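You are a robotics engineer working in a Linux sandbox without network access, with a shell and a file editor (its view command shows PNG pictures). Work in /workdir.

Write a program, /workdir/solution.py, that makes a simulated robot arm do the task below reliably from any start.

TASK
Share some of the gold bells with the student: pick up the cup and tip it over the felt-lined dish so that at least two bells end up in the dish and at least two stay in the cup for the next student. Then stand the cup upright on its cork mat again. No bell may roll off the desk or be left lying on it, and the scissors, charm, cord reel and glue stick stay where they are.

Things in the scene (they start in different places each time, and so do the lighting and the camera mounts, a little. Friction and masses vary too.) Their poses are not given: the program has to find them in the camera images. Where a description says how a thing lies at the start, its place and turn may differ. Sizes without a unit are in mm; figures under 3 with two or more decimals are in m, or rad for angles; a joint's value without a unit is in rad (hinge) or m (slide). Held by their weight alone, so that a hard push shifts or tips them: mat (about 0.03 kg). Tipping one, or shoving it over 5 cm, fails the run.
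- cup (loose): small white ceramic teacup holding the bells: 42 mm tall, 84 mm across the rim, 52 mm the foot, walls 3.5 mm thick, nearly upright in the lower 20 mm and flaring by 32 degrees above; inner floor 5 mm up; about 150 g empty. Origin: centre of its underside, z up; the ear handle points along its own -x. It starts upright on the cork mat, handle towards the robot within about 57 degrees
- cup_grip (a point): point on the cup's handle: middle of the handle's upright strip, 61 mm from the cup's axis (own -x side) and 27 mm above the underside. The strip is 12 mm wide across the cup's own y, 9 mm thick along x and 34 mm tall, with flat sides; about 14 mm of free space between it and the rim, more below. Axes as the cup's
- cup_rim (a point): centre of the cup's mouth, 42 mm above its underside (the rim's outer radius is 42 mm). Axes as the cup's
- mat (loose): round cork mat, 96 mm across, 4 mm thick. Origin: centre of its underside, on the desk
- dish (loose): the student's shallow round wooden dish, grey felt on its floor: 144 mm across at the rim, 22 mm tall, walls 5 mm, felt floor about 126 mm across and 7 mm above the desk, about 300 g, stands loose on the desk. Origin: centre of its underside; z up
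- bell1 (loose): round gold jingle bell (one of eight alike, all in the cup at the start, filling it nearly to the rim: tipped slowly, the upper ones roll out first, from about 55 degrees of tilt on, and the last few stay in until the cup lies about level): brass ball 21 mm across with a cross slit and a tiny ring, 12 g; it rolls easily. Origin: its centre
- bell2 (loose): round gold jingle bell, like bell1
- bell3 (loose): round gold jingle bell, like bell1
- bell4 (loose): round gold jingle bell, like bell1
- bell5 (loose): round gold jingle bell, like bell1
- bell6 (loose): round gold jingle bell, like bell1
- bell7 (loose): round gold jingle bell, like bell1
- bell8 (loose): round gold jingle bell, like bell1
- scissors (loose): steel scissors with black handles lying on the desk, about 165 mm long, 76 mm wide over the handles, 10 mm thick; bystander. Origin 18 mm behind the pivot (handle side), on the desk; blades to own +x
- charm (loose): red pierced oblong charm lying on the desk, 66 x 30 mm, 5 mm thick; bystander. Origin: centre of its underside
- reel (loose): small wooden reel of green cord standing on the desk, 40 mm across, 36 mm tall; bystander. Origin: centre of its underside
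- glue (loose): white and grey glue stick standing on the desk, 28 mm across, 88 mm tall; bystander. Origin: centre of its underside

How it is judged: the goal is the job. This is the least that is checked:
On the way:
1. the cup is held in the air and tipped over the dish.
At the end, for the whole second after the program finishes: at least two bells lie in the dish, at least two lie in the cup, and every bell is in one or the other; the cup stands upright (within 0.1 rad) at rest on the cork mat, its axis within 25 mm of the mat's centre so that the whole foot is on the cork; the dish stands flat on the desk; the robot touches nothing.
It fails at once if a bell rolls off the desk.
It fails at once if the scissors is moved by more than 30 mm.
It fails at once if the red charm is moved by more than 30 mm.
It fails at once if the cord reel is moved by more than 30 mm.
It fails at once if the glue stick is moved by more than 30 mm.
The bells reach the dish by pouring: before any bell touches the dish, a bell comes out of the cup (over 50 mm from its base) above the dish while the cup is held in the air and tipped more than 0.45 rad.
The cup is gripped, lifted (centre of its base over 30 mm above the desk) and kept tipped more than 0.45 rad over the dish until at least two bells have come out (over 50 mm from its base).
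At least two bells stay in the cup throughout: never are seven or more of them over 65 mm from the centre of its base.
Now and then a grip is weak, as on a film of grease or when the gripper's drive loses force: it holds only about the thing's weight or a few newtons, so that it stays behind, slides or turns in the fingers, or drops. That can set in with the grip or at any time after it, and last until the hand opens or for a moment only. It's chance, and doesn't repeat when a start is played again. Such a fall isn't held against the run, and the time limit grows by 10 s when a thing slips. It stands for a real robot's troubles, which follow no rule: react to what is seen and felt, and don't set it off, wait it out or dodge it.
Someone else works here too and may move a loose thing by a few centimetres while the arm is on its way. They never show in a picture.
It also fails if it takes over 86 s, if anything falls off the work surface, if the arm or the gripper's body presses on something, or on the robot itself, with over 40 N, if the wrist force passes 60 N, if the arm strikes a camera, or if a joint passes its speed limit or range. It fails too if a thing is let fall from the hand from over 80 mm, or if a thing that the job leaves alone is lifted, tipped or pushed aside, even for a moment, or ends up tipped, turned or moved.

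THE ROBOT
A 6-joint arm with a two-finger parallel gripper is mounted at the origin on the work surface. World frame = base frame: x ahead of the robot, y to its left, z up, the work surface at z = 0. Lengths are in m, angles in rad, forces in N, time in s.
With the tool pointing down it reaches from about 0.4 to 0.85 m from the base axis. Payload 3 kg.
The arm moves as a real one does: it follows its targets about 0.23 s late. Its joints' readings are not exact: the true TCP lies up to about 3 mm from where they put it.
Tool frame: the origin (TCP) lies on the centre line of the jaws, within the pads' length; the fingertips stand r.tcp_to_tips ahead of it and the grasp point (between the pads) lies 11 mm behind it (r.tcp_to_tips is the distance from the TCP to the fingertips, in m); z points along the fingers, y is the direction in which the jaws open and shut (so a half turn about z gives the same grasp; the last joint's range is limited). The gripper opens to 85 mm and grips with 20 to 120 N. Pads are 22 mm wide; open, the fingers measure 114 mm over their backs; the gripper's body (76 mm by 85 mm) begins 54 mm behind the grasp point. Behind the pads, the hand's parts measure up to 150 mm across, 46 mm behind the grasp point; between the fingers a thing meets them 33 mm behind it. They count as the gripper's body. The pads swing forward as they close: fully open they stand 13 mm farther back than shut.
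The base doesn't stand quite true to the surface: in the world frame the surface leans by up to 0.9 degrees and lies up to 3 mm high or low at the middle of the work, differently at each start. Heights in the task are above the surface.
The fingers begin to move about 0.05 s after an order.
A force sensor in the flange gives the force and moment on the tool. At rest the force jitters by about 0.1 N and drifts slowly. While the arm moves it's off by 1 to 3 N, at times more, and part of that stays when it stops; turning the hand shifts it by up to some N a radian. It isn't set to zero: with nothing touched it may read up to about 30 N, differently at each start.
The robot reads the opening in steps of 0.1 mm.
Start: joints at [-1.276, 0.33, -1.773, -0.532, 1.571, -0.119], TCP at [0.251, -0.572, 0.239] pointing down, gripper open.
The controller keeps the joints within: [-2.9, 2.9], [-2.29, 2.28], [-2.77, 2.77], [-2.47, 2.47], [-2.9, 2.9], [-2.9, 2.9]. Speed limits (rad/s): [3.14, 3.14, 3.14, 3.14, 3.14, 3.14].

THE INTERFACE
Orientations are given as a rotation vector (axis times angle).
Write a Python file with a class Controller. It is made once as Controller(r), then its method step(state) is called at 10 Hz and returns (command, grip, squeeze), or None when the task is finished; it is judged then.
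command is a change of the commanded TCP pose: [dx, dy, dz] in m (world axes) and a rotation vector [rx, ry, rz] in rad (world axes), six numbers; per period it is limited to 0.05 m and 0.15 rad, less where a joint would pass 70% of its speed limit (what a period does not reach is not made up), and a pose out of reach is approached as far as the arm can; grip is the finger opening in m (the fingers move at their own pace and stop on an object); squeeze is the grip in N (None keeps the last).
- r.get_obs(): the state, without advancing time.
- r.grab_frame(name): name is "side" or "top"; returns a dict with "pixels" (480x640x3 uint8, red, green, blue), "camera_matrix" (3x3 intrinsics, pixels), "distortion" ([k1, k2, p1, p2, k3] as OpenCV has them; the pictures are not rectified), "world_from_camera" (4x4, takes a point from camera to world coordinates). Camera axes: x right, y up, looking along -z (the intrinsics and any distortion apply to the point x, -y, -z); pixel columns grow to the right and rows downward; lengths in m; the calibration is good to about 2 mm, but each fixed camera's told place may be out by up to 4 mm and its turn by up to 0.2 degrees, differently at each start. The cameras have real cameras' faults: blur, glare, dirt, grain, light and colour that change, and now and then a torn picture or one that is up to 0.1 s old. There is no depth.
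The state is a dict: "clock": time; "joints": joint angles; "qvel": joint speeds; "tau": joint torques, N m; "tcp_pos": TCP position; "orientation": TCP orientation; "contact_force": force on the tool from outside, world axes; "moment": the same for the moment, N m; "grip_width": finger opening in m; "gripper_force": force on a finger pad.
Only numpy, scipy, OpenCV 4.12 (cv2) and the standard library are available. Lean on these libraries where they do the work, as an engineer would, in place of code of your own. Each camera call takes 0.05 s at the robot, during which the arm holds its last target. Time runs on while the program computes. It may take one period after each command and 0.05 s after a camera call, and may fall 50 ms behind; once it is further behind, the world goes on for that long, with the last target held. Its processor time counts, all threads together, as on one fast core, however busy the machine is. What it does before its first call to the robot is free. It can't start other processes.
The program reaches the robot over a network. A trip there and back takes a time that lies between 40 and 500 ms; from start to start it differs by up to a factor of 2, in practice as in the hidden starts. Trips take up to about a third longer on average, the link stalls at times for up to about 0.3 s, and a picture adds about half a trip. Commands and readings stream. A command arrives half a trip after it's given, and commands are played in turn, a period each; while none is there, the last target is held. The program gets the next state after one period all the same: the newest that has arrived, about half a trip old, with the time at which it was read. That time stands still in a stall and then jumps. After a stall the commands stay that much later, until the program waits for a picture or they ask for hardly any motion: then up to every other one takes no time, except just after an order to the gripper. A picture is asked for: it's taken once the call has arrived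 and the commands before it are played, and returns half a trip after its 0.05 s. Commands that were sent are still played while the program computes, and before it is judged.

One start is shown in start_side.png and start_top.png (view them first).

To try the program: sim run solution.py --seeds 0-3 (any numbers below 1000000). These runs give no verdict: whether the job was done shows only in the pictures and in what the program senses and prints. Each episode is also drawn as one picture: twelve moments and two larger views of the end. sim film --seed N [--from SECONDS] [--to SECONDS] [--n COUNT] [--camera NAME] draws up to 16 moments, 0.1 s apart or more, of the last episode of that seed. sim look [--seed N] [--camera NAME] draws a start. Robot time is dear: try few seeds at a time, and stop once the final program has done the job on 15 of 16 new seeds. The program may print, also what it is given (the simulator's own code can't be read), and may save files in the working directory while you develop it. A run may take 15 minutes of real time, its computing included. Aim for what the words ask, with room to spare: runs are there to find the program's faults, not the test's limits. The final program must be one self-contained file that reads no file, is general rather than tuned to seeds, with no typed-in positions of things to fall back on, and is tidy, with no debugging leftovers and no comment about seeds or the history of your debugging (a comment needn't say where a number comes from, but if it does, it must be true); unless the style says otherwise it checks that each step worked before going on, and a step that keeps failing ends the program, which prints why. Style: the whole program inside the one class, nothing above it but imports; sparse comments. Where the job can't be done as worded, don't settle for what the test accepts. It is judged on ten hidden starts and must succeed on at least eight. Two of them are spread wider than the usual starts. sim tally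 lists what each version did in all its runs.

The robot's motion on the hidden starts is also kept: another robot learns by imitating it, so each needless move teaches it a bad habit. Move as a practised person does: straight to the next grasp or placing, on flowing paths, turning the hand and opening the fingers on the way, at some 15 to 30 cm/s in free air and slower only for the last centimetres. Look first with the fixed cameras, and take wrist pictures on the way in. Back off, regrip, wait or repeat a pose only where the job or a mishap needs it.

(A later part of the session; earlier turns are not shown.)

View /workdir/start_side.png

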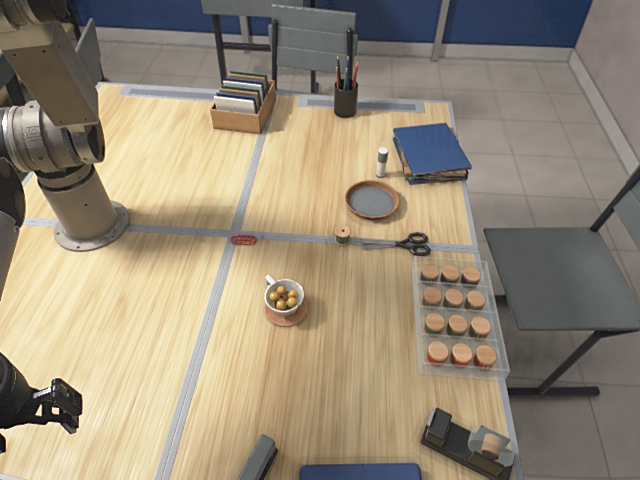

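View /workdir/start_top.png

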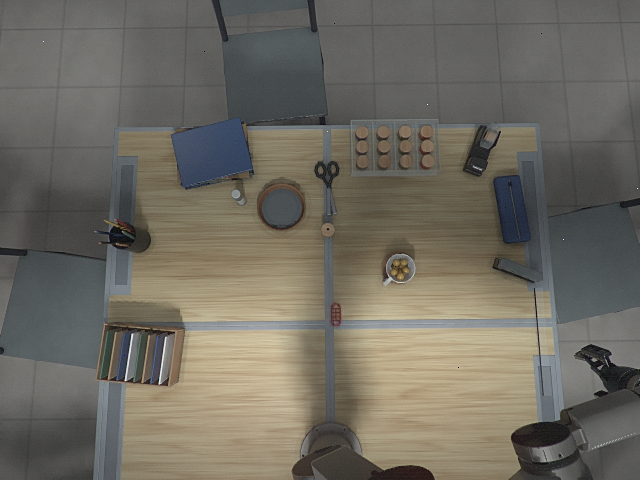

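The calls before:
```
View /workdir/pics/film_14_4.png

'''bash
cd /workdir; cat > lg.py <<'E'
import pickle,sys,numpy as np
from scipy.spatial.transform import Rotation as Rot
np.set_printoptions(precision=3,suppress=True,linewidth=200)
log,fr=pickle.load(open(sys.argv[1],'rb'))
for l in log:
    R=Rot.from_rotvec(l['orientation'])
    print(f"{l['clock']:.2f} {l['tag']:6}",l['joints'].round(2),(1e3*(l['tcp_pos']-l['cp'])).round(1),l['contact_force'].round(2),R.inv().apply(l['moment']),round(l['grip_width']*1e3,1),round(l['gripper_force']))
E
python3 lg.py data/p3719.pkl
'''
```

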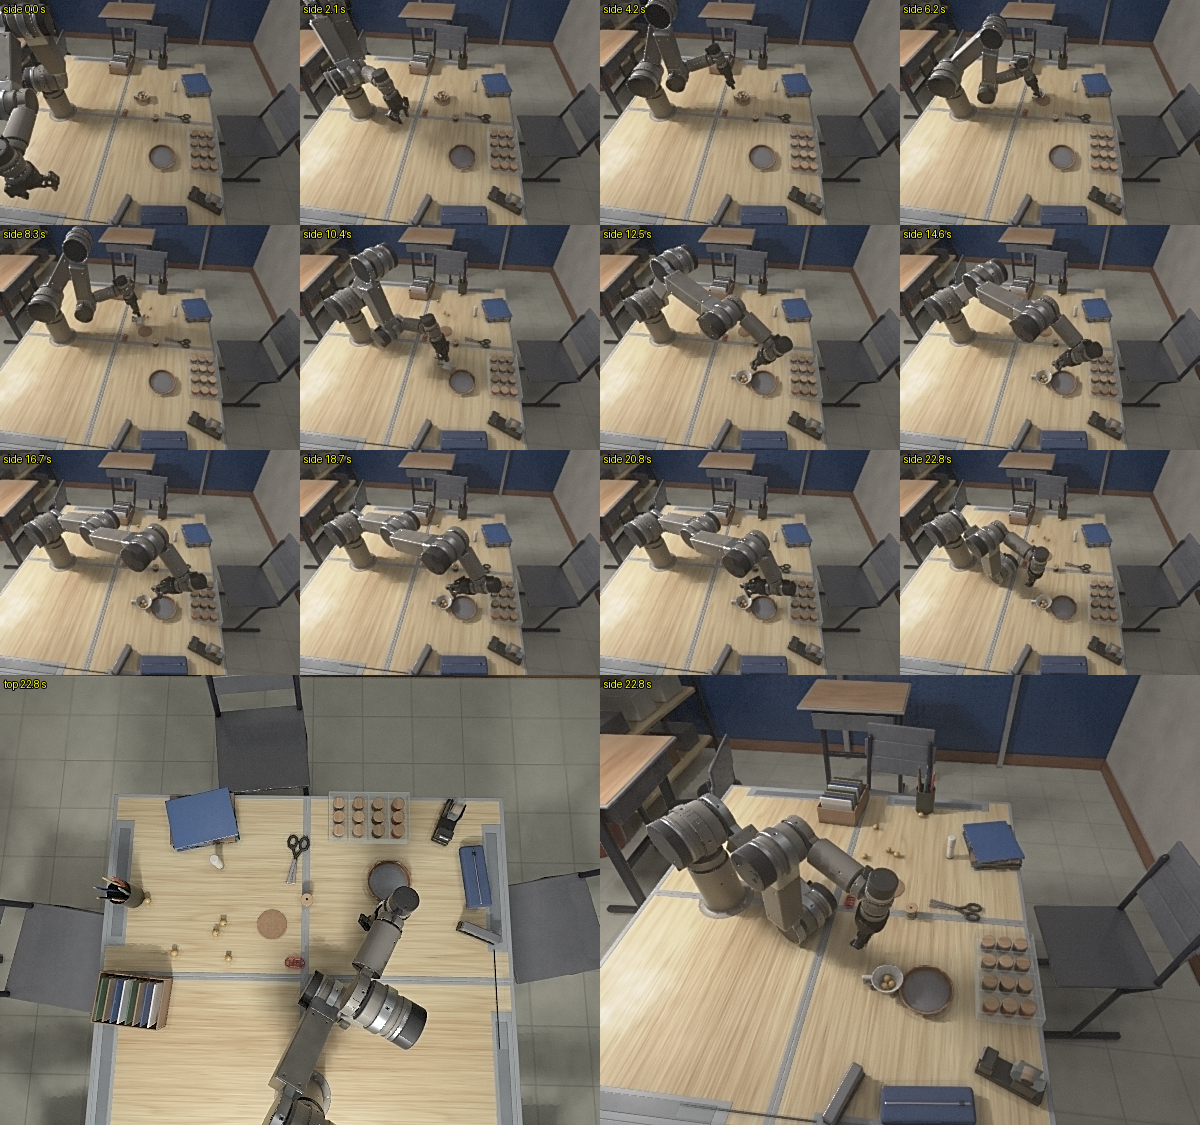

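```text
0.00        [-1.28  0.33 -1.77 -0.53  1.57 -0.12] [0. 0. 0.] [6.89 0.15 0.99] [ 0.077  0.045 -0.059] 85.4 0
0.31 app    [-1.28  0.33 -1.77 -0.53  1.57 -0.12] [-0.6 -0.8  0.3] [7.02 0.31 0.92] [ 0.078  0.046 -0.055] 84.9 0
0.41 app    [-1.28  0.33 -1.77 -0.53  1.57 -0.12] [-2.5 -3.1  1.3] [6.92 0.11 1.08] [ 0.084  0.042 -0.048] 72.0 0
0.51 app    [-1.28  0.33 -1.77 -0.53  1.57 -0.12] [-5.5 -7.   2.9] [ 6.88 -0.12  1.1 ] [ 0.077  0.041 -0.056] 57.8 0
0.61 app    [-1.28  0.33 -1.78 -0.54  1.57 -0.13] [-10.  -11.4   4.2] [ 5.91 -0.54  1.11] [ 0.029  0.048 -0.053] 45.3 0
0.71 app    [-1.27  0.33 -1.79 -0.55  1.57 -0.14] [-12.9 -15.    6. ] [ 6.87 -0.6   0.07] [ 0.068  0.051 -0.059] 45.1 0
0.81 app    [-1.26  0.32 -1.81 -0.57  1.58 -0.15] [-15.1 -18.4   7.6] [ 6.46  0.12 -0.99] [ 0.054  0.043 -0.055] 45.1 0
0.91 app    [-1.26  0.31 -1.83 -0.59  1.58 -0.17] [-17.3 -21.7   9.1] [ 6.59  0.67 -0.11] [ 0.048  0.04  -0.052] 45.1 0
1.01 app    [-1.24  0.31 -1.86 -0.62  1.59 -0.19] [-19.6 -24.9  10.5] [ 6.7  -0.26 -0.14] [ 0.047  0.042 -0.048] 45.1 0
1.11 app    [-1.23  0.3  -1.89 -0.65  1.6  -0.22] [-21.8 -28.   11.8] [ 7.87 -0.53 -0.2 ] [ 0.051  0.032 -0.057] 45.1 0
1.21 app    [-1.22  0.3  -1.92 -0.68  1.61 -0.25] [-24.  -30.9  13. ] [ 6.33 -1.14  0.35] [ 0.029  0.03  -0.047] 45.1 0
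1.31 app    [-1.2   0.29 -1.96 -0.72  1.62 -0.28] [-25.9 -33.5  14. ] [ 7.1  -0.55  0.81] [ 0.035  0.022 -0.043] 45.1 0
1.41 app    [-1.18  0.29 -1.99 -0.76  1.63 -0.31] [-27.6 -35.8  14.9] [ 7.25 -0.68 -0.9 ] [ 0.031 -0.    -0.052] 45.1 0
1.51 app    [-1.16  0.28 -2.03 -0.81  1.64 -0.35] [-28.9 -37.7  15.6] [ 5.45 -1.57 -0.84] [ 0.017  0.003 -0.042] 45.1 0
1.61 app    [-1.14  0.28 -2.07 -0.86  1.66 -0.39] [-29.9 -39.1  16.3] [ 5.   -1.15  2.32] [ 0.005 -0.022 -0.039] 45.1 0
1.71 app    [-1.12  0.28 -2.1  -0.91  1.67 -0.43] [-30.6 -40.3  18.2] [ 7.33 -0.6   1.33] [-0.    -0.037 -0.034] 45.1 0
1.81 app    [-1.1   0.29 -2.14 -0.96  1.69 -0.47] [-30.7 -41.4  21.2] [ 6.95 -1.3  -0.1 ] [-0.    -0.035 -0.034] 45.1 0
1.91 app    [-1.07  0.29 -2.17 -1.01  1.7  -0.51] [-30.7 -41.6  21.8] [ 6.23 -1.3  -0.6 ] [-0.001 -0.057 -0.026] 45.1 0
2.01 app    [-1.05  0.3  -2.2  -1.07  1.72 -0.55] [-30.4 -41.3  21.7] [ 5.33  1.09 -0.  ] [ 0.001 -0.07  -0.032] 45.1 0
2.11 app    [-1.02  0.32 -2.23 -1.12  1.73 -0.59] [-29.7 -40.6  21.4] [4.15 0.55 1.43] [-0.004 -0.078 -0.022] 45.1 0
2.21 app    [-1.    0.34 -2.25 -1.17  1.75 -0.63] [-28.7 -39.4  20.9] [ 5.97 -0.4   0.14] [-0.007 -0.094 -0.024] 45.1 0
2.31 app    [-0.97  0.36 -2.27 -1.22  1.76 -0.67] [-27.4 -37.8  20.2] [ 7.29 -0.57 -0.43] [-0.011 -0.11  -0.019] 45.1 0
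2.41 app    [-0.94  0.38 -2.29 -1.27  1.77 -0.71] [-25.8 -35.8  19.4] [ 5.56 -0.79  2.71] [-0.007 -0.117 -0.026] 45.1 0
2.51 app    [-0.92  0.4  -2.3  -1.31  1.79 -0.74] [-24.  -33.4  18.5] [ 4.67 -0.97  0.09] [-0.019 -0.13  -0.02 ] 45.1 0
2.61 app    [-0.9   0.43 -2.31 -1.36  1.8  -0.77] [-21.8 -30.6  17.4] [ 5.83 -0.08 -0.93] [-0.01  -0.13  -0.012] 45.1 0
2.71 app    [-0.87  0.45 -2.32 -1.39  1.81 -0.8 ] [-19.5 -27.5  16.2] [ 5.85 -0.18 -0.52] [ 0.005 -0.151 -0.012] 45.1 0
2.81 app    [-0.86  0.47 -2.33 -1.43  1.82 -0.82] [-16.9 -24.1  14.9] [ 5.87 -0.53 -0.15] [-0.022 -0.16  -0.008] 45.1 0
2.91 app    [-0.84  0.49 -2.33 -1.45  1.83 -0.85] [-14.1 -20.3  12.8] [ 4.55 -0.1  -1.72] [-0.004 -0.168 -0.007] 45.1 0
3.01 app    [-0.82  0.51 -2.33 -1.48  1.84 -0.87] [-11.4 -16.1   9.7] [ 4.91 -0.61 -0.11] [-0.006 -0.173 -0.005] 45.1 0
3.11 app    [-0.81  0.53 -2.33 -1.5   1.84 -0.88] [ -8.5 -11.9   6.8] [ 4.44  0.51 -0.79] [-0.008 -0.175 -0.001] 45.1 0
3.21 app    [-0.8   0.54 -2.33 -1.51  1.85 -0.89] [-5.4 -7.6  4.4] [ 5.37 -0.9   0.41] [-0.009 -0.163 -0.005] 45.1 0
3.31 app    [-0.79  0.55 -2.34 -1.52  1.85 -0.9 ] [-2.9 -4.2  2.6] [ 5.24 -0.84  0.55] [-0.01  -0.185  0.003] 45.1 0
3.41 app    [-0.79  0.55 -2.34 -1.53  1.85 -0.91] [-1.4 -2.1  1.5] [ 5.08 -0.66  0.16] [-0.014 -0.191 -0.001] 45.1 0
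3.51 app    [-0.79  0.55 -2.34 -1.53  1.85 -0.91] [-0.7 -1.1  1. ] [ 5.57 -0.4   0.5 ] [-0.013 -0.185 -0.001] 45.1 0
3.83 desc   [-0.79  0.56 -2.34 -1.53  1.85 -0.91] [-0.7 -0.4  2.2] [ 4.96 -0.18  0.04] [-0.011 -0.195 -0.005] 45.1 0
3.93 desc   [-0.79  0.56 -2.34 -1.53  1.85 -0.91] [-2.3 -0.5  6.5] [ 5.33 -0.03  0.47] [-0.018 -0.187  0.007] 45.1 0
4.03 desc   [-0.79  0.56 -2.34 -1.54  1.85 -0.91] [-4.9 -0.4 12.1] [ 5.39 -0.62  0.69] [-0.015 -0.184 -0.005] 45.1 0
4.13 desc   [-0.78  0.58 -2.33 -1.55  1.85 -0.91] [-8.1  0.3 17.4] [ 5.91 -0.56  0.32] [-0.022 -0.178 -0.001] 45.1 0
4.23 desc   [-0.78  0.6  -2.33 -1.57  1.85 -0.91] [-10.3   0.4  22.7] [5.97 0.11 0.35] [-0.005 -0.188 -0.001] 45.1 0
4.33 desc   [-0.78  0.63 -2.32 -1.59  1.85 -0.91] [-11.1  -0.3  27.6] [ 4.49 -2.03 -0.11] [-0.036 -0.187  0.001] 45.1 0
4.43 desc   [-0.77  0.67 -2.31 -1.62  1.85 -0.9 ] [-11.7  -0.4  30.2] [ 4.87 -0.2   1.29] [-0.019 -0.18  -0.003] 45.1 0
4.53 desc   [-0.76  0.72 -2.29 -1.65  1.85 -0.89] [-11.6  -0.3  30.7] [ 4.46  0.29 -0.54] [-0.017 -0.199  0.006] 45.1 0
4.63 desc   [-0.76  0.76 -2.28 -1.68  1.85 -0.89] [-10.8   0.   29.1] [4.39 0.8  0.45] [-0.012 -0.184 -0.007] 45.1 0
4.73 desc   [-0.75  0.8  -2.26 -1.71  1.85 -0.88] [-9.3  0.5 25.5] [ 5.94  0.65 -0.26] [ 0.    -0.164 -0.004] 45.1 0
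4.83 desc   [-0.74  0.84 -2.24 -1.73  1.85 -0.87] [-7.6  0.7 20. ] [ 5.24  1.33 -0.56] [-0.007 -0.182 -0.01 ] 45.1 0
4.93 desc   [-0.74  0.87 -2.23 -1.75  1.85 -0.87] [-5.2  1.1 13.1] [ 5.65  0.16 -0.8 ] [-0.01  -0.186 -0.002] 45.1 0
5.03 desc   [-0.74  0.89 -2.22 -1.76  1.85 -0.86] [-3.   0.8  7.1] [ 6.19 -0.09 -0.75] [-0.015 -0.183 -0.006] 45.1 0
5.13 desc   [-0.73  0.91 -2.21 -1.77  1.84 -0.86] [-1.5  0.4  3.6] [ 6.13 -0.23  0.02] [-0.017 -0.181  0.   ] 45.1 0
5.23 desc   [-0.73  0.91 -2.2  -1.77  1.84 -0.86] [-0.7  0.2  1.9] [ 5.38 -0.01 -0.04] [-0.008 -0.19  -0.007] 45.1 0
5.56 close  [-0.73  0.92 -2.2  -1.77  1.84 -0.86] [-0.1 -0.2  0.7] [5.87 0.16 0.19] [-0.012 -0.181 -0.012] 44.4 0
5.66 close  [-0.73  0.92 -2.2  -1.77  1.84 -0.86] [-0.1 -0.2  0.6] [ 5.78 -0.03  0.19] [-0.013 -0.179 -0.001] 30.5 0
5.76 close  [-0.73  0.92 -2.2  -1.77  1.84 -0.86] [-0.1 -0.2  0.6] [6.35 0.4  0.49] [ 0.015 -0.174 -0.007] 15.5 0
5.86 close  [-0.73  0.92 -2.2  -1.77  1.84 -0.86] [ 0.1 -0.3  0.7] [ 4.78 -0.58  3.58] [-0.081 -0.085  0.011] 10.3 79
5.96 close  [-0.73  0.92 -2.2  -1.77  1.84 -0.86] [ 0.1 -0.3  0.7] [ 4.89 -0.72  3.58] [-0.126 -0.062  0.021] 10.3 79
6.06 close  [-0.73  0.92 -2.2  -1.77  1.84 -0.86] [ 0.1 -0.2  0.7] [5.8  0.75 0.06] [ 0.094 -0.17  -0.002] 11.3 39
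6.16 close  [-0.73  0.92 -2.2  -1.77  1.84 -0.86] [ 0.1 -0.2  0.7] [ 6.43  0.63 -0.59] [ 0.062 -0.161 -0.006] 11.8 13
6.26 close  [-0.73  0.92 -2.2  -1.77  1.84 -0.86] [ 0.1 -0.2  0.7] [ 6.41  0.7  -0.41] [ 0.064 -0.163 -0.003] 11.8 12
6.36 close  [-0.73  0.92 -2.2  -1.77  1.84 -0.86] [ 0.1 -0.2  0.7] [ 6.22  0.59 -0.47] [ 0.06  -0.161 -0.014] 11.8 12
6.46 close  [-0.73  0.92 -2.2  -1.77  1.84 -0.86] [ 0.1 -0.2  0.7] [ 6.27  0.81 -0.47] [ 0.063 -0.16  -0.012] 11.8 12
6.78 lift   [-0.73  0.92 -2.2  -1.77  1.84 -0.86] [ 0.1 -0.2 -1.2] [ 6.19  0.6  -0.18] [ 0.063 -0.162 -0.002] 11.8 12
6.88 lift   [-0.73  0.92 -2.2  -1.77  1.84 -0.86] [ 0.1 -0.2 -6.7] [ 6.18  0.71 -0.31] [ 0.064 -0.163 -0.004] 11.8 12
6.98 lift   [-0.73  0.92 -2.2  -1.77  1.84 -0.86] [  0.2  -0.3 -14.6] [ 5.7   1.47 -1.85] [ 0.132 -0.289 -0.014] 11.8 12
7.08 lift   [-0.73  0.91 -2.2  -1.77  1.84 -0.86] [  1.4  -1.7 -19.2] [ 6.75 -1.14 -2.78] [-0.107 -0.44   0.009] 10.1 82
7.18 lift   [-0.73  0.88 -2.21 -1.75  1.84 -0.86] [  1.2  -1.7 -22.3] [ 5.54  0.37 -3.16] [ 0.006 -0.497 -0.007] 10.1 82
7.28 lift   [-0.73  0.85 -2.22 -1.73  1.84 -0.86] [  0.8  -1.4 -22.3] [ 5.93 -0.77 -3.13] [-0.008 -0.506 -0.003] 10.1 82
7.38 lift   [-0.73  0.82 -2.22 -1.7   1.84 -0.86] [  0.6  -1.2 -19. ] [ 5.22 -0.09 -3.02] [-0.012 -0.496 -0.004] 10.1 82
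7.48 lift   [-0.73  0.79 -2.23 -1.68  1.84 -0.86] [  0.4  -1.  -12.8] [ 5.88  0.1  -2.91] [-0.008 -0.496  0.001] 10.1 82
7.58 lift   [-0.73  0.77 -2.23 -1.66  1.84 -0.86] [ 0.2 -0.9 -6.6] [ 5.8  -0.75 -2.69] [-0.016 -0.481  0.003] 10.1 82
7.68 lift   [-0.73  0.76 -2.24 -1.65  1.84 -0.86] [ 0.  -0.7 -2.9] [ 5.13  0.27 -2.12] [-0.001 -0.476 -0.006] 10.1 82
7.78 lift   [-0.73  0.75 -2.24 -1.65  1.84 -0.86] [-0.1 -0.6 -1. ] [ 5.25 -0.26 -3.12] [ 0.001 -0.498 -0.009] 10.1 82
7.88 lift   [-0.73  0.75 -2.24 -1.64  1.84 -0.86] [-0.2 -0.5 -0.2] [ 5.72 -0.22 -2.63] [-0.012 -0.489 -0.001] 10.1 82
7.98 lift   [-0.73  0.75 -2.24 -1.64  1.84 -0.86] [-0.2 -0.5  0.2] [ 5.44 -0.03 -3.06] [-0.008 -0.49   0.004] 10.1 82
8.31 carry  [-0.73  0.75 -2.24 -1.64  1.84 -0.86] [ 0.3 -2.6  0.5] [ 5.39 -0.22 -3.  ] [-0.013 -0.486 -0.003] 10.1 82
8.41 carry  [-0.73  0.75 -2.24 -1.64  1.84 -0.86] [ 1.5 -8.5  0.5] [ 5.92 -1.17 -2.81] [-0.044 -0.489  0.001] 10.1 82
8.51 carry  [-0.73  0.75 -2.24 -1.64  1.84 -0.86] [  2.9 -16.7  -0.4] [ 6.11 -0.89 -2.56] [-0.063 -0.486  0.004] 10.1 82
8.61 carry  [-0.73  0.75 -2.26 -1.65  1.84 -0.85] [  5.2 -25.8  -0.4] [ 6.16 -0.79 -2.86] [-0.064 -0.486  0.004] 10.1 82
8.71 carry  [-0.72  0.75 -2.27 -1.67  1.84 -0.85] [  8.2 -35.2   0.7] [ 5.99 -0.45 -2.81] [-0.067 -0.483  0.004] 10.1 82
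8.81 carry  [-0.7   0.74 -2.3  -1.7   1.84 -0.84] [ 11.1 -44.    1.7] [ 5.67 -1.54 -1.94] [-0.068 -0.483  0.003] 10.1 82
8.91 carry  [-0.68  0.75 -2.33 -1.74  1.84 -0.83] [ 13.8 -52.3   3. ] [ 5.8  -1.58 -3.18] [-0.062 -0.5    0.003] 10.1 82
9.01 carry  [-0.66  0.75 -2.37 -1.79  1.83 -0.81] [ 16.6 -60.4   5.6] [ 7.33 -1.7  -1.96] [-0.083 -0.406  0.011] 10.1 82
9.11 carry  [-0.63  0.75 -2.41 -1.85  1.83 -0.79] [ 18.6 -66.7   6.4] [ 7.42 -0.62 -3.36] [-0.055 -0.497  0.001] 10.1 82
9.21 carry  [-0.6   0.77 -2.46 -1.91  1.82 -0.76] [ 20.  -71.4   6.3] [ 5.56 -0.35 -1.73] [-0.053 -0.503  0.001] 10.1 82
9.31 carry  [-0.56  0.79 -2.5  -1.99  1.82 -0.73] [ 21.1 -74.7   6.1] [ 4.68 -2.57 -1.35] [-0.039 -0.501 -0.003] 10.1 82
9.41 carry  [-0.51  0.81 -2.55 -2.06  1.81 -0.69] [ 21.8 -76.4   5.9] [ 4.54 -0.99 -1.77] [-0.034 -0.507  0.007] 10.1 82
9.51 carry  [-0.46  0.85 -2.59 -2.15  1.79 -0.65] [ 22.  -76.6   5.7] [ 7.35 -1.59 -1.99] [-0.03  -0.502  0.003] 10.1 82
9.61 carry  [-0.4   0.89 -2.62 -2.23  1.78 -0.6 ] [ 21.8 -75.2   5.7] [ 5.23 -1.27 -1.9 ] [-0.032 -0.499  0.003] 10.1 82
9.71 carry  [-0.34  0.93 -2.65 -2.31  1.77 -0.55] [ 21.2 -72.3   5.7] [ 4.57 -0.89 -2.43] [-0.021 -0.506  0.004] 10.1 82
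9.81 carry  [-0.27  0.96 -2.67 -2.37  1.75 -0.5 ] [ 20.4 -68.    5.9] [ 5.6   0.17 -2.77] [-0.007 -0.525  0.003] 10.1 82
9.91 carry  [-0.21  0.99 -2.68 -2.42  1.73 -0.45] [ 20.  -62.4   6.5] [ 5.95 -0.35 -1.26] [-0.003 -0.511  0.006] 10.1 82
10.01 carry  [-0.15  1.   -2.69 -2.45  1.72 -0.4 ] [ 19.8 -55.5   7.6] [ 5.03 -0.45 -3.36] [-0.009 -0.496 -0.001] 10.1 82
10.11 carry  [-0.09  1.01 -2.69 -2.46  1.7  -0.35] [ 19.3 -47.3   8.5] [ 5.02  0.78 -2.83] [-0.007 -0.476  0.004] 10.1 82
10.21 carry  [-0.04  1.01 -2.69 -2.46  1.69 -0.31] [ 18.  -38.    9.1] [ 5.63 -0.09 -2.48] [-0.005 -0.484  0.001] 10.1 82
10.31 carry  [ 0.01  1.01 -2.69 -2.47  1.67 -0.27] [ 15.6 -27.9   9.2] [ 3.83 -0.91 -2.4 ] [ 0.009 -0.484  0.004] 10.1 82
10.41 carry  [ 0.04  1.01 -2.69 -2.47  1.66 -0.24] [ 12.4 -17.3   8.7] [ 4.81  0.24 -3.53] [ 0.021 -0.482 -0.004] 10.1 82
10.73 t4     [ 0.09  1.02 -2.69 -2.47  1.65 -0.2 ] [ 8.3 -1.  -0.4] [ 6.02 -0.64 -3.84] [-0.039 -0.532  0.012] 10.1 82
10.83 t8     [ 0.09  1.   -2.69 -2.44  1.64 -0.2 ] [ 9.8  0.1 -3.9] [ 4.15  0.46 -1.77] [-0.023 -0.435  0.006] 10.1 82
10.93 t12    [ 0.1   0.92 -2.69 -2.32  1.63 -0.2 ] [ 9.8  0.5 -8.4] [ 5.06 -0.54 -2.21] [-0.032 -0.45   0.003] 10.1 82
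11.03 t16    [ 0.1   0.8  -2.68 -2.16  1.62 -0.19] [ 10.2   0.6 -10.8] [ 4.62 -0.46 -3.02] [-0.035 -0.374  0.009] 10.1 82
11.13 t20    [ 0.11  0.68 -2.66 -1.96  1.61 -0.19] [ 10.2   0.5 -12.7] [ 5.61 -0.09 -3.27] [-0.05  -0.288  0.01 ] 10.1 82
11.23 t24    [ 0.12  0.56 -2.63 -1.75  1.6  -0.19] [  9.7   0.3 -14.1] [ 4.45 -0.09 -1.97] [-0.04  -0.233 -0.   ] 10.1 82
11.33 t28    [ 0.12  0.46 -2.59 -1.54  1.59 -0.18] [  9.    0.1 -15. ] [ 4.7   0.23 -2.65] [-0.035 -0.14   0.001] 10.1 82
11.43 t32    [ 0.13  0.37 -2.53 -1.33  1.58 -0.17] [  8.   -0.2 -15.3] [ 5.01  0.18 -2.58] [-0.036 -0.064  0.005] 10.1 82
11.53 t36    [ 0.14  0.31 -2.47 -1.14  1.56 -0.17] [  6.9  -0.6 -15.1] [ 4.19  0.48 -2.22] [-0.04   0.037  0.006] 10.1 82
11.63 t40    [ 0.14  0.27 -2.39 -0.96  1.55 -0.16] [  5.7  -0.9 -14.3] [ 5.07 -1.18 -2.02] [-0.051  0.116  0.016] 10.1 82
11.73 t44    [ 0.15  0.25 -2.31 -0.79  1.54 -0.15] [  4.4  -1.3 -13.4] [ 5.78  0.19 -3.47] [-0.047  0.216  0.016] 10.1 82
11.83 t48    [ 0.15  0.25 -2.23 -0.63  1.53 -0.15] [  3.2  -1.7 -11.8] [ 5.02  0.01 -4.36] [-0.034  0.299  0.004] 10.1 82
11.93 t49    [ 0.16  0.26 -2.14 -0.49  1.53 -0.14] [ 6.5 -0.8 -5.7] [ 7.65  0.61 -1.39] [-0.043  0.427  0.013] 10.1 82
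12.03 t50    [ 0.16  0.27 -2.06 -0.37  1.52 -0.13] [ 8.  -0.2 -2.5] [ 5.74 -0.11 -2.95] [-0.05   0.476  0.009] 10.1 82
12.13 t51    [ 0.17  0.29 -2.   -0.29  1.51 -0.13] [ 8.5  0.  -0.5] [ 6.16  0.33 -2.31] [-0.032  0.522  0.011] 10.1 82
12.23 t51    [ 0.17  0.3  -1.96 -0.23  1.51 -0.12] [9.6 0.5 1.2] [ 5.25 -1.   -2.02] [-0.042  0.554  0.013] 10.1 82
12.33 t51    [ 0.17  0.31 -1.94 -0.19  1.51 -0.12] [10.4  0.8  2.2] [ 5.76 -0.61 -2.39] [-0.05   0.607  0.017] 10.1 82
12.66 t52    [ 0.17  0.32 -1.91 -0.15  1.51 -0.12] [8.3 0.2 2.1] [ 5.11 -0.13 -2.88] [-0.037  0.554  0.01 ] 10.1 83
12.76 t53    [ 0.17  0.33 -1.9  -0.14  1.51 -0.12] [ 7.3 -0.1  1.6] [ 4.79 -0.15 -2.43] [-0.031  0.579  0.009] 10.1 83
12.86 t54    [ 0.17  0.33 -1.89 -0.12  1.51 -0.12] [ 6.7 -0.3  1.3] [ 4.85  0.21 -2.36] [-0.036  0.602  0.009] 10.1 83
12.96 t54    [ 0.17  0.34 -1.87 -0.1   1.5  -0.11] [ 7.5 -0.1  1.7] [ 5.98 -0.2  -2.54] [-0.043  0.618  0.015] 10.1 84
13.06 t54    [ 0.17  0.35 -1.85 -0.07  1.5  -0.11] [8.2 0.1 2.1] [ 5.17 -0.   -2.15] [-0.031  0.642  0.013] 10.1 84
13.38 t55    [ 0.17  0.36 -1.83 -0.05  1.5  -0.11] [7.7 0.  2. ] [ 5.23 -0.42 -2.21] [-0.038  0.637  0.011] 10.1 84
13.48 t56    [ 0.17  0.36 -1.82 -0.04  1.5  -0.11] [ 6.8 -0.2  1.6] [ 5.48 -0.26 -1.67] [-0.037  0.631  0.012] 10.1 84
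13.58 t57    [ 0.17  0.37 -1.81 -0.03  1.5  -0.11] [ 6.3 -0.5  1.5] [ 4.93 -0.33 -3.47] [-0.052  0.66   0.014] 10.1 84
13.68 t57    [ 0.17  0.38 -1.79 -0.    1.5  -0.11] [ 7.2 -0.2  1.8] [ 5.31 -0.27 -1.42] [-0.04   0.674  0.014] 10.1 84
13.78 t57    [ 0.18  0.39 -1.77  0.02  1.5  -0.11] [8.  0.1 2.1] [ 4.5  -0.88 -0.8 ] [-0.051  0.674  0.024] 10.1 84
14.11 t58    [ 0.18  0.4  -1.75  0.04  1.5  -0.1 ] [ 7.6 -0.   2.1] [ 4.86  0.4  -1.78] [-0.036  0.676  0.016] 10.1 84
14.21 t59    [ 0.18  0.4  -1.75  0.05  1.5  -0.1 ] [ 6.7 -0.3  1.8] [ 4.85 -0.05 -1.29] [-0.037  0.678  0.019] 10.1 84
14.31 t60    [ 0.18  0.41 -1.73  0.06  1.5  -0.1 ] [ 6.1 -0.5  1.6] [ 5.35  0.07 -2.18] [-0.03   0.687  0.007] 10.1 84
14.41 t60    [ 0.18  0.42 -1.71  0.09  1.5  -0.1 ] [ 7.1 -0.2  1.9] [ 5.55 -0.66 -1.7 ] [-0.042  0.708  0.019] 10.1 85
14.51 t60    [ 0.18  0.43 -1.69  0.11  1.5  -0.1 ] [8.  0.1 2.2] [ 4.63  0.79 -1.86] [-0.037  0.717  0.016] 10.1 84
14.83 t61    [ 0.18  0.44 -1.67  0.13  1.49 -0.1 ] [ 7.6 -0.   2.1] [ 3.89 -0.23 -1.87] [-0.041  0.716  0.019] 10.1 84
14.93 t62    [ 0.18  0.44 -1.67  0.14  1.49 -0.1 ] [ 6.6 -0.3  1.9] [ 4.22 -0.27 -1.63] [-0.027  0.721  0.017] 10.1 84
15.03 t63    [ 0.18  0.45 -1.65  0.16  1.49 -0.1 ] [ 6.  -0.5  1.8] [ 4.25 -0.93 -2.43] [-0.048  0.725  0.022] 10.1 84
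15.13 t63    [ 0.18  0.46 -1.63  0.18  1.49 -0.1 ] [ 7.  -0.2  2.1] [ 5.12  0.04 -1.21] [-0.046  0.758  0.021] 10.1 85
15.23 t63    [ 0.18  0.48 -1.61  0.2   1.49 -0.09] [7.9 0.1 2.2] [ 4.62 -0.7  -1.37] [-0.047  0.773  0.017] 10.1 84
15.56 t64    [ 0.18  0.49 -1.59  0.22  1.49 -0.09] [ 7.5 -0.1  2.2] [ 5.6  -0.64 -1.74] [-0.047  0.772  0.021] 10.1 84
15.66 t65    [ 0.18  0.49 -1.58  0.23  1.49 -0.09] [ 6.5 -0.4  2.1] [ 6.05 -0.29 -0.88] [-0.044  0.785  0.024] 10.1 84
15.76 t66    [ 0.18  0.5  -1.57  0.25  1.49 -0.09] [ 5.9 -0.6  2. ] [ 6.22 -0.43 -1.89] [-0.047  0.793  0.023] 10.1 85
15.86 t66    [ 0.18  0.51 -1.54  0.27  1.49 -0.09] [ 7.  -0.2  2.2] [ 4.8  -0.33 -2.18] [-0.036  0.804  0.017] 10.1 84
15.96 t66    [ 0.18  0.52 -1.52  0.29  1.49 -0.09] [7.9 0.  2.3] [ 5.53 -0.58 -1.08] [-0.042  0.818  0.014] 10.1 85
16.28 t67    [ 0.18  0.54 -1.5   0.31  1.49 -0.09] [ 7.5 -0.1  2.3] [ 5.06 -0.57 -1.09] [-0.044  0.816  0.018] 10.1 85
16.38 t68    [ 0.18  0.54 -1.5   0.32  1.49 -0.09] [ 6.4 -0.4  2.2] [ 4.88 -0.63 -1.33] [-0.041  0.803  0.017] 10.1 85
16.48 t69    [ 0.18  0.55 -1.48  0.34  1.49 -0.08] [ 5.8 -0.6  2.2] [ 5.04 -0.35 -1.95] [-0.04   0.827  0.017] 10.1 85
16.58 t69    [ 0.19  0.56 -1.46  0.36  1.49 -0.08] [ 6.9 -0.3  2.3] [ 4.66  0.42 -1.81] [-0.034  0.848  0.007] 10.1 85
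16.68 t69    [ 0.19  0.58 -1.43  0.38  1.49 -0.08] [7.8 0.  2.3] [ 4.98 -0.42 -1.82] [-0.028  0.86   0.012] 10.1 85
17.01 t70    [ 0.19  0.59 -1.41  0.4   1.49 -0.08] [ 7.4 -0.1  1.7] [ 4.59  0.07 -1.11] [-0.045  0.855  0.021] 10.1 85
17.11 t71    [ 0.19  0.59 -1.4   0.41  1.48 -0.08] [ 6.3 -0.4  1. ] [ 5.59  0.01 -0.75] [-0.042  0.867  0.026] 10.1 85
17.21 t72    [ 0.19  0.6  -1.39  0.43  1.48 -0.08] [ 5.7 -0.6  0.6] [ 5.76 -0.17 -1.38] [-0.038  0.876  0.013] 10.1 85
17.31 t72    [ 0.19  0.62 -1.36  0.45  1.48 -0.08] [ 6.8 -0.3  1.3] [ 5.52  0.11 -1.71] [-0.028  0.891  0.019] 10.1 85
17.41 t72    [ 0.19  0.63 -1.34  0.48  1.48 -0.08] [7.8 0.  1.8] [ 4.8  -0.02 -1.49] [-0.031  0.892  0.012] 10.1 85
17.73 t73    [ 0.19  0.64 -1.31  0.5   1.48 -0.07] [ 7.4 -0.1  1.6] [ 5.46  0.11 -1.69] [-0.041  0.914  0.016] 10.1 85
17.83 t74    [ 0.19  0.64 -1.31  0.51  1.48 -0.07] [ 6.3 -0.4  1.1] [ 5.32  0.47 -1.41] [-0.04   0.91   0.016] 10.1 85
17.93 t75    [ 0.19  0.66 -1.29  0.52  1.48 -0.07] [ 5.6 -0.7  0.8] [ 5.53  0.11 -1.48] [-0.035  0.921  0.022] 10.1 85
18.03 t75    [ 0.19  0.67 -1.26  0.55  1.48 -0.07] [ 6.8 -0.3  1.4] [ 5.01 -1.07 -1.22] [-0.045  0.931  0.021] 10.1 85
18.13 t75    [ 0.19  0.68 -1.24  0.57  1.48 -0.07] [7.8 0.  1.8] [ 5.78 -1.09 -0.98] [-0.045  0.948  0.023] 10.1 85
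18.46 t76    [ 0.19  0.7  -1.21  0.6   1.48 -0.07] [ 7.3 -0.1  1.7] [ 5.96 -0.66 -1.65] [-0.05   0.96   0.022] 10.1 85
18.56 t77    [ 0.19  0.7  -1.2   0.61  1.48 -0.07] [ 6.2 -0.5  1.2] [ 5.89 -0.39 -1.66] [-0.051  0.942  0.023] 10.1 85
18.66 t78    [ 0.19  0.71 -1.18  0.62  1.48 -0.07] [ 5.5 -0.7  1. ] [ 5.09  0.62 -1.66] [-0.025  0.95   0.014] 10.1 85
18.76 t78    [ 0.19  0.73 -1.15  0.65  1.48 -0.06] [ 6.7 -0.3  1.5] [ 5.09  0.08 -2.1 ] [-0.043  0.973  0.026] 10.1 85
18.86 t78    [ 0.19  0.74 -1.13  0.68  1.48 -0.06] [ 7.7 -0.   1.9] [ 5.43  0.65 -1.76] [-0.039  0.984  0.017] 10.1 85
19.19 t79    [ 0.19  0.76 -1.1   0.7   1.48 -0.06] [ 7.3 -0.1  1.8] [ 4.85 -0.38 -1.75] [-0.041  0.972  0.027] 10.1 85
19.29 t80    [ 0.19  0.76 -1.09  0.71  1.48 -0.06] [ 6.2 -0.5  1.4] [ 5.19 -0.67 -1.3 ] [-0.037  0.973  0.031] 10.1 85
19.39 t81    [ 0.19  0.78 -1.07  0.73  1.48 -0.06] [ 5.5 -0.7  1.2] [ 5.24 -0.95 -1.63] [-0.044  0.99   0.025] 10.1 85
19.49 t81    [ 0.19  0.79 -1.04  0.75  1.48 -0.06] [ 6.7 -0.3  1.6] [ 5.6  -0.76 -1.86] [-0.042  1.003  0.026] 10.1 85
19.59 t81    [ 0.19  0.81 -1.01  0.78  1.48 -0.06] [ 7.7 -0.   2. ] [ 5.55 -0.53 -1.49] [-0.043  1.012  0.027] 10.1 85
19.92 t82    [ 0.19  0.83 -0.98  0.8   1.48 -0.06] [ 7.3 -0.1  1.9] [ 5.36  0.2  -1.06] [-0.026  1.014  0.022] 10.1 85
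20.02 t83    [ 0.19  0.83 -0.97  0.81  1.48 -0.06] [ 6.1 -0.5  1.6] [ 5.11  0.54 -0.85] [-0.036  0.986  0.025] 10.1 85
20.12 t84    [ 0.19  0.85 -0.95  0.83  1.48 -0.05] [ 5.4 -0.7  1.4] [ 4.7  -0.97 -2.25] [-0.026  0.974  0.026] 10.1 85
20.22 t84    [ 0.2   0.86 -0.91  0.86  1.48 -0.05] [ 6.7 -0.3  1.8] [ 4.7  -0.02 -1.55] [-0.05   0.959  0.024] 10.1 85
20.32 t84    [ 0.2   0.88 -0.88  0.89  1.48 -0.05] [ 7.7 -0.   2.1] [ 4.4   0.37 -1.7 ] [-0.03   0.975  0.02 ] 10.1 85
20.64 t85    [ 0.2   0.9  -0.85  0.92  1.48 -0.05] [ 7.2 -0.1  2. ] [ 5.29  0.01 -1.39] [-0.04   0.982  0.022] 10.1 85
20.74 t86    [ 0.2   0.91 -0.84  0.92  1.48 -0.05] [ 6.1 -0.5  1.8] [ 4.28 -0.59 -0.94] [-0.037  0.973  0.026] 10.1 85
20.84 u84    [ 0.2   0.92 -0.81  0.95  1.48 -0.05] [10.2  0.8  3. ] [ 5.69 -0.5  -1.04] [-0.037  0.996  0.022] 10.1 85
20.94 u80    [ 0.2   0.93 -0.8   0.96  1.48 -0.05] [16.6  2.8  5.2] [ 6.46  0.34 -0.66] [-0.043  1.005  0.025] 10.1 85
21.04 u76    [ 0.2   0.91 -0.84  0.92  1.48 -0.05] [20.3  4.2  5.4] [ 5.1   0.54 -1.97] [-0.042  1.029  0.024] 10.1 85
21.14 u72    [ 0.2   0.85 -0.94  0.84  1.48 -0.05] [23.4  5.6  6.7] [ 6.9   0.39 -0.46] [-0.044  0.987  0.03 ] 10.1 85
21.24 u68    [ 0.2   0.78 -1.07  0.72  1.48 -0.05] [24.9  6.5  7.4] [ 5.38  0.82 -0.82] [-0.042  0.938  0.019] 10.1 85
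21.34 u64    [ 0.2   0.71 -1.2   0.6   1.48 -0.06] [25.1  7.2  5.8] [ 5.48  0.33 -2.37] [-0.03   0.914  0.021] 10.1 85
21.44 u60    [ 0.2   0.63 -1.33  0.48  1.48 -0.07] [24.5  7.8  4.7] [ 4.92  1.83 -0.86] [0.007 0.868 0.007] 10.1 85
21.54 u56    [ 0.19  0.57 -1.46  0.35  1.48 -0.08] [23.8  7.8  4.5] [ 4.2   0.54 -1.54] [-0.03   0.82   0.018] 10.1 85
21.64 u52    [ 0.19  0.5  -1.57  0.23  1.48 -0.09] [23.   7.5  4.8] [ 6.    0.5  -1.04] [-0.03   0.758  0.017] 10.1 85
21.74 u48    [ 0.19  0.44 -1.69  0.11  1.49 -0.09] [22.1  7.2  5.4] [ 6.22 -0.01 -0.85] [-0.027  0.695  0.016] 10.1 85
21.84 u44    [ 0.18  0.39 -1.79 -0.01  1.49 -0.1 ] [21.2  6.8  6.1] [ 5.59 -0.2  -0.4 ] [-0.03   0.632  0.006] 10.1 85
21.94 u40    [ 0.18  0.34 -1.89 -0.14  1.5  -0.11] [20.3  6.5  6.7] [ 5.06  0.42 -0.29] [-0.037  0.563  0.019] 10.1 85
22.04 u36    [ 0.17  0.3  -1.99 -0.27  1.51 -0.12] [19.4  6.1  7.3] [ 6.16  0.32 -1.79] [-0.035  0.504  0.008] 10.1 84
22.14 u32    [ 0.17  0.27 -2.09 -0.4   1.51 -0.13] [18.5  5.8  7.8] [ 5.83 -1.03 -1.75] [-0.038  0.43   0.015] 10.1 84
22.24 u28    [ 0.16  0.25 -2.18 -0.55  1.52 -0.14] [17.6  5.4  8.1] [ 4.87  0.17 -1.23] [-0.025  0.347  0.008] 10.1 84
22.34 u24    [ 0.16  0.25 -2.27 -0.7   1.53 -0.14] [16.7  5.1  8.3] [ 3.85  1.7  -0.96] [-0.028  0.303  0.009] 10.1 84
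22.44 u20    [ 0.15  0.25 -2.35 -0.86  1.54 -0.15] [17.2  4.9 11.4] [ 5.92 -0.38  0.05] [-0.032  0.221  0.007] 10.1 84
22.54 u16    [ 0.15  0.28 -2.42 -1.04  1.55 -0.16] [16.7  4.6 12. ] [ 5.76 -0.04  0.66] [-0.03   0.116  0.012] 10.1 84
22.64 u12    [ 0.14  0.34 -2.49 -1.23  1.56 -0.17] [15.9  4.3 11.9] [ 5.93 -0.05 -0.09] [-0.036  0.041  0.003] 10.1 84
22.74 u8     [ 0.14  0.42 -2.55 -1.44  1.57 -0.17] [15.1  3.9 11.9] [ 7.32  0.66 -0.73] [-0.035 -0.032  0.003] 10.1 84
22.84 u4     [ 0.13  0.52 -2.6  -1.65  1.59 -0.18] [14.1  3.5 12.3] [ 6.02  0.08 -1.65] [-0.03  -0.106 -0.002] 10.1 84
22.94 u0     [ 0.12  0.64 -2.64 -1.87  1.6  -0.18] [13.2  3.1 13.1] [ 5.78 -0.28  0.98] [-0.023 -0.169  0.006] 10.1 84
23.27 back   [ 0.11  0.97 -2.67 -2.38  1.63 -0.19] [12.4  5.2  2.8] [ 5.55 -0.09 -1.46] [-0.024 -0.348  0.001] 10.1 84
23.37 back   [ 0.1   1.   -2.67 -2.42  1.63 -0.19] [10.3 11.1  2.4] [ 6.03 -0.7  -1.  ] [-0.017 -0.352  0.006] 10.1 84
23.47 back   [ 0.1   1.02 -2.67 -2.45  1.64 -0.2 ] [ 7.6 19.3  2.8] [ 5.4   0.95 -2.28] [ 0.01  -0.36   0.005] 10.1 84
23.57 back   [ 0.08  1.02 -2.67 -2.46  1.65 -0.21] [ 4.8 27.9  3.1] [ 5.87  0.9  -2.2 ] [ 0.01  -0.374 -0.003] 10.1 84
23.67 back   [ 0.06  1.02 -2.68 -2.46  1.65 -0.23] [ 2.3 36.9  3.3] [ 5.37  0.32 -1.61] [ 0.016 -0.368 -0.005] 10.1 84
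23.77 back   [ 0.02  1.02 -2.68 -2.46  1.66 -0.26] [-0.1 45.6  3.1] [ 5.61  0.36 -1.59] [ 0.005 -0.371 -0.003] 10.1 84
23.87 back   [-0.02  1.02 -2.68 -2.46  1.67 -0.29] [-2. 54.  3.] [ 6.47  2.04 -0.83] [-0.003 -0.351  0.004] 10.1 84
23.97 back   [-0.07  1.02 -2.68 -2.45  1.69 -0.33] [-4.8 61.6  1.8] [ 5.35  0.48 -1.66] [ 0.003 -0.366 -0.004] 10.1 84
24.07 back   [-0.12  1.   -2.68 -2.42  1.7  -0.37] [-8.3 68.4  0.8] [ 5.45  2.09 -2.69] [ 0.038 -0.475 -0.006] 10.1 84
24.17 back   [-0.18  0.98 -2.67 -2.38  1.72 -0.42] [-9.8 73.8  0.4] [ 5.78 -0.45 -1.66] [-0.005 -0.362 -0.004] 10.1 84
24.27 back   [-0.24  0.95 -2.66 -2.33  1.73 -0.47] [-10.5  77.7   0. ] [ 6.04  1.8  -2.02] [-0.009 -0.365 -0.003] 10.1 84
24.37 back   [-0.3   0.92 -2.64 -2.27  1.75 -0.52] [-10.8  80.   -0.4] [ 6.18 -0.76 -1.7 ] [-0.013 -0.362 -0.   ] 10.1 84
24.47 back   [-0.36  0.89 -2.61 -2.2   1.76 -0.57] [-10.7  80.8  -0.8] [ 4.06  0.27 -0.93] [-0.019 -0.361 -0.004] 10.1 84
24.57 back   [-0.42  0.86 -2.57 -2.13  1.78 -0.62] [-10.4  79.8  -1.2] [ 4.38  0.82 -0.25] [-0.028 -0.359 -0.004] 10.1 84
24.67 back   [-0.47  0.84 -2.53 -2.06  1.79 -0.66] [-9.7 77.3 -1.6] [ 6.98 -1.08 -1.02] [-0.033 -0.364 -0.004] 10.1 84
24.77 back   [-0.52  0.81 -2.49 -1.99  1.8  -0.7 ] [-8.7 73.1 -1.9] [ 6.34 -1.13 -1.73] [-0.035 -0.365 -0.003] 10.1 84
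24.87 back   [-0.57  0.8  -2.45 -1.92  1.81 -0.73] [-7.4 67.5 -2.1] [ 6.15 -0.41 -0.46] [-0.046 -0.362  0.005] 10.1 84
24.97 back   [-0.6   0.79 -2.4  -1.85  1.81 -0.76] [-5.9 60.5 -2.2] [ 5.18  1.81 -0.97] [-0.048 -0.363 -0.006] 10.1 84
25.07 back   [-0.63  0.78 -2.36 -1.8   1.82 -0.78] [-4.1 52.3 -2.3] [ 5.99  0.18 -1.18] [-0.059 -0.358  0.001] 10.1 84
25.17 back   [-0.66  0.78 -2.32 -1.75  1.82 -0.8 ] [-2.1 43.  -2.2] [ 6.79  0.74 -1.85] [-0.056 -0.357 -0.007] 10.1 84
25.27 back   [-0.68  0.78 -2.28 -1.71  1.83 -0.82] [ 0.1 33.  -2.2] [ 6.34 -0.27 -1.83] [-0.054 -0.365 -0.001] 10.1 84
25.37 back   [-0.69  0.78 -2.26 -1.68  1.83 -0.83] [ 2.6 22.3 -1.9] [ 6.37  0.06 -0.96] [-0.048 -0.364  0.005] 10.1 84
25.69 down   [-0.72  0.77 -2.21 -1.63  1.83 -0.84] [9.1 3.  4.2] [ 5.72 -0.78 -0.76] [-0.035 -0.363 -0.001] 10.1 84
25.79 down   [-0.72  0.77 -2.21 -1.63  1.83 -0.84] [9.6 1.7 8.4] [ 5.45  0.56 -1.1 ] [-0.015 -0.375 -0.01 ] 10.1 84
25.89 down   [-0.72  0.77 -2.21 -1.63  1.83 -0.84] [10.3  0.8 14.6] [ 5.38  0.4  -1.16] [-0.01  -0.372 -0.01 ] 10.1 84
25.99 down   [-0.72  0.78 -2.2  -1.63  1.83 -0.84] [10.3  0.7 19. ] [ 4.96  0.47 -3.36] [-0.    -0.41  -0.001] 10.1 84
26.09 down   [-0.72  0.79 -2.2  -1.64  1.83 -0.84] [10.4  0.5 21. ] [ 5.21  1.47 -2.39] [-0.018 -0.357 -0.009] 10.1 84
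26.19 down   [-0.72  0.81 -2.2  -1.66  1.83 -0.84] [10.3  0.5 20.5] [ 5.57 -0.02 -1.25] [-0.016 -0.36   0.004] 10.1 84
26.29 down   [-0.72  0.83 -2.19 -1.68  1.83 -0.84] [10.3  0.5 17.9] [ 6.1   0.12 -1.8 ] [-0.027 -0.379 -0.003] 10.1 84
26.39 down   [-0.72  0.85 -2.19 -1.69  1.83 -0.84] [10.2  0.6 13.5] [ 6.96 -0.81 -1.79] [-0.019 -0.368  0.002] 10.1 84
26.49 down   [-0.72  0.87 -2.18 -1.7   1.83 -0.84] [10.2  0.6 10.2] [ 5.39  0.15 -1.78] [-0.012 -0.38  -0.011] 10.1 84
26.59 down   [-0.72  0.88 -2.18 -1.71  1.83 -0.84] [10.2  0.6  8.3] [ 5.78 -0.36 -0.94] [-0.015 -0.368  0.001] 10.1 84
26.69 down   [-0.72  0.88 -2.18 -1.72  1.83 -0.84] [10.2  0.6  7.5] [ 5.93  0.11 -1.57] [-0.019 -0.363 -0.008] 10.1 84
26.79 down   [-0.72  0.89 -2.18 -1.72  1.83 -0.84] [10.2  0.6  7.1] [ 5.37 -0.68 -1.69] [-0.021 -0.373 -0.002] 10.1 84
26.89 down   [-0.72  0.89 -2.18 -1.72  1.83 -0.84] [10.2  0.6  6.9] [ 6.08 -0.46 -1.06] [-0.024 -0.351  0.005] 10.1 84
26.99 down   [-0.72  0.9  -2.18 -1.72  1.83 -0.84] [10.2  0.6  6.9] [ 6.38 -0.16 -1.22] [-0.011 -0.361 -0.007] 10.1 84
27.09 down   [-0.72  0.9  -2.18 -1.73  1.83 -0.84] [10.2  0.6  6.9] [ 4.9  -0.05  0.23] [ 0.026 -0.254 -0.016] 10.1 85
27.19 down   [-0.72  0.9  -2.18 -1.73  1.83 -0.84] [10.4  0.4  7.2] [ 3.72 -0.46  3.27] [ 0.079 -0.035 -0.028] 10.1 85
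27.29 down   [-0.72  0.9  -2.17 -1.73  1.83 -0.84] [10.6  0.4  6.5] [ 2.27 -0.51  6.48] [ 0.01   0.166 -0.008] 10.1 86
27.39 down   [-0.72  0.91 -2.17 -1.74  1.84 -0.84] [10.8  0.4  6. ] [1.26 0.09 9.19] [ 0.116  0.346 -0.032] 10.1 86
27.49 down   [-0.72  0.91 -2.17 -1.74  1.84 -0.84] [11.   0.4  5.7] [ 0.69 -0.06 10.34] [ 0.15   0.422 -0.038] 10.1 86
27.59 down   [-0.72  0.91 -2.17 -1.74  1.84 -0.84] [11.   0.3  5.6] [ 0.64 -0.4  10.48] [ 0.174  0.464 -0.047] 10.1 86
27.69 open   [-0.72  0.91 -2.17 -1.74  1.84 -0.84] [11.1  0.4  5.5] [ 4.23 -0.22  8.97] [ 0.088  0.987 -0.025] 10.7 61
27.79 open   [-0.72  0.91 -2.17 -1.74  1.84 -0.84] [10.9  0.5  4.9] [ 4.96 -0.61  0.19] [-0.021 -0.191  0.007] 24.6 0
27.89 open   [-0.72  0.91 -2.17 -1.74  1.84 -0.84] [10.8  0.6  4.8] [ 5.14 -0.68  0.19] [-0.017 -0.188  0.004] 39.6 0
27.99 open   [-0.72  0.91 -2.17 -1.74  1.84 -0.84] [10.8  0.6  4.8] [ 4.93 -0.86  0.43] [-0.023 -0.193  0.002] 44.9 0
28.09 open   [-0.72  0.91 -2.17 -1.74  1.84 -0.84] [10.8  0.6  4.8] [ 5.04 -0.77  0.4 ] [-0.02  -0.188  0.002] 44.9 0
28.19 open   [-0.72  0.91 -2.17 -1.74  1.84 -0.84] [10.8  0.6  4.8] [ 5.13 -0.92  0.38] [-0.021 -0.188 -0.001] 44.9 0
28.29 away   [-0.72  0.91 -2.17 -1.74  1.84 -0.84] [11.5  0.7  2.9] [ 5.34 -0.88  0.46] [-0.02  -0.189 -0.001] 44.9 0
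28.39 away   [-0.72  0.91 -2.17 -1.74  1.84 -0.84] [13.4  1.  -2.4] [ 5.15 -0.96  0.41] [-0.022 -0.186  0.007] 44.9 0
28.49 away   [-0.72  0.91 -2.17 -1.74  1.84 -0.85] [ 16.2   1.1 -10.6] [ 5.25 -0.18 -0.31] [-0.011 -0.2    0.004] 44.9 0
28.59 away   [-0.72  0.9  -2.18 -1.73  1.84 -0.85] [ 18.3   1.3 -17.7] [ 5.97  0.26 -1.21] [-0.018 -0.187  0.001] 44.9 0
28.69 away   [-0.72  0.87 -2.19 -1.71  1.84 -0.85] [ 19.9   1.6 -22.4] [ 5.33  0.75 -0.47] [-0.003 -0.183 -0.004] 44.9 0
28.79 away   [-0.73  0.84 -2.21 -1.7   1.84 -0.86] [ 20.8   1.6 -24.9] [6.44 0.04 0.86] [-0.014 -0.185  0.004] 44.9 0
28.89 away   [-0.73  0.8  -2.22 -1.67  1.84 -0.86] [ 21.    1.3 -25.1] [ 5.83  0.82 -0.76] [-0.012 -0.179 -0.006] 44.9 0
28.99 away   [-0.74  0.76 -2.24 -1.65  1.84 -0.87] [ 20.    0.8 -22.7] [ 6.46 -0.36  0.39] [-0.011 -0.175 -0.01 ] 44.9 0
29.09 away   [-0.75  0.72 -2.25 -1.62  1.84 -0.87] [ 18.1   0.3 -17.7] [ 5.66 -0.53  0.28] [-0.008 -0.188 -0.006] 44.9 0
29.19 away   [-0.75  0.69 -2.27 -1.6   1.84 -0.88] [ 15.4  -0.3 -10.6] [ 4.73 -0.12 -0.88] [-0.011 -0.184  0.008] 44.9 0
29.29 away   [-0.75  0.66 -2.28 -1.58  1.84 -0.88] [12.8 -0.5 -4. ] [ 4.84 -0.23  0.5 ] [-0.012 -0.2   -0.002] 44.9 0
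29.39 away   [-0.76  0.65 -2.28 -1.57  1.84 -0.88] [11.4 -0.1  0.2] [5.6  0.06 1.36] [-0.016 -0.171 -0.003] 44.9 0
29.49 away   [-0.76  0.64 -2.28 -1.56  1.84 -0.89] [10.7  0.1  2.3] [ 6.03  0.4  -0.15] [-0.015 -0.181 -0.008] 44.9 0
```

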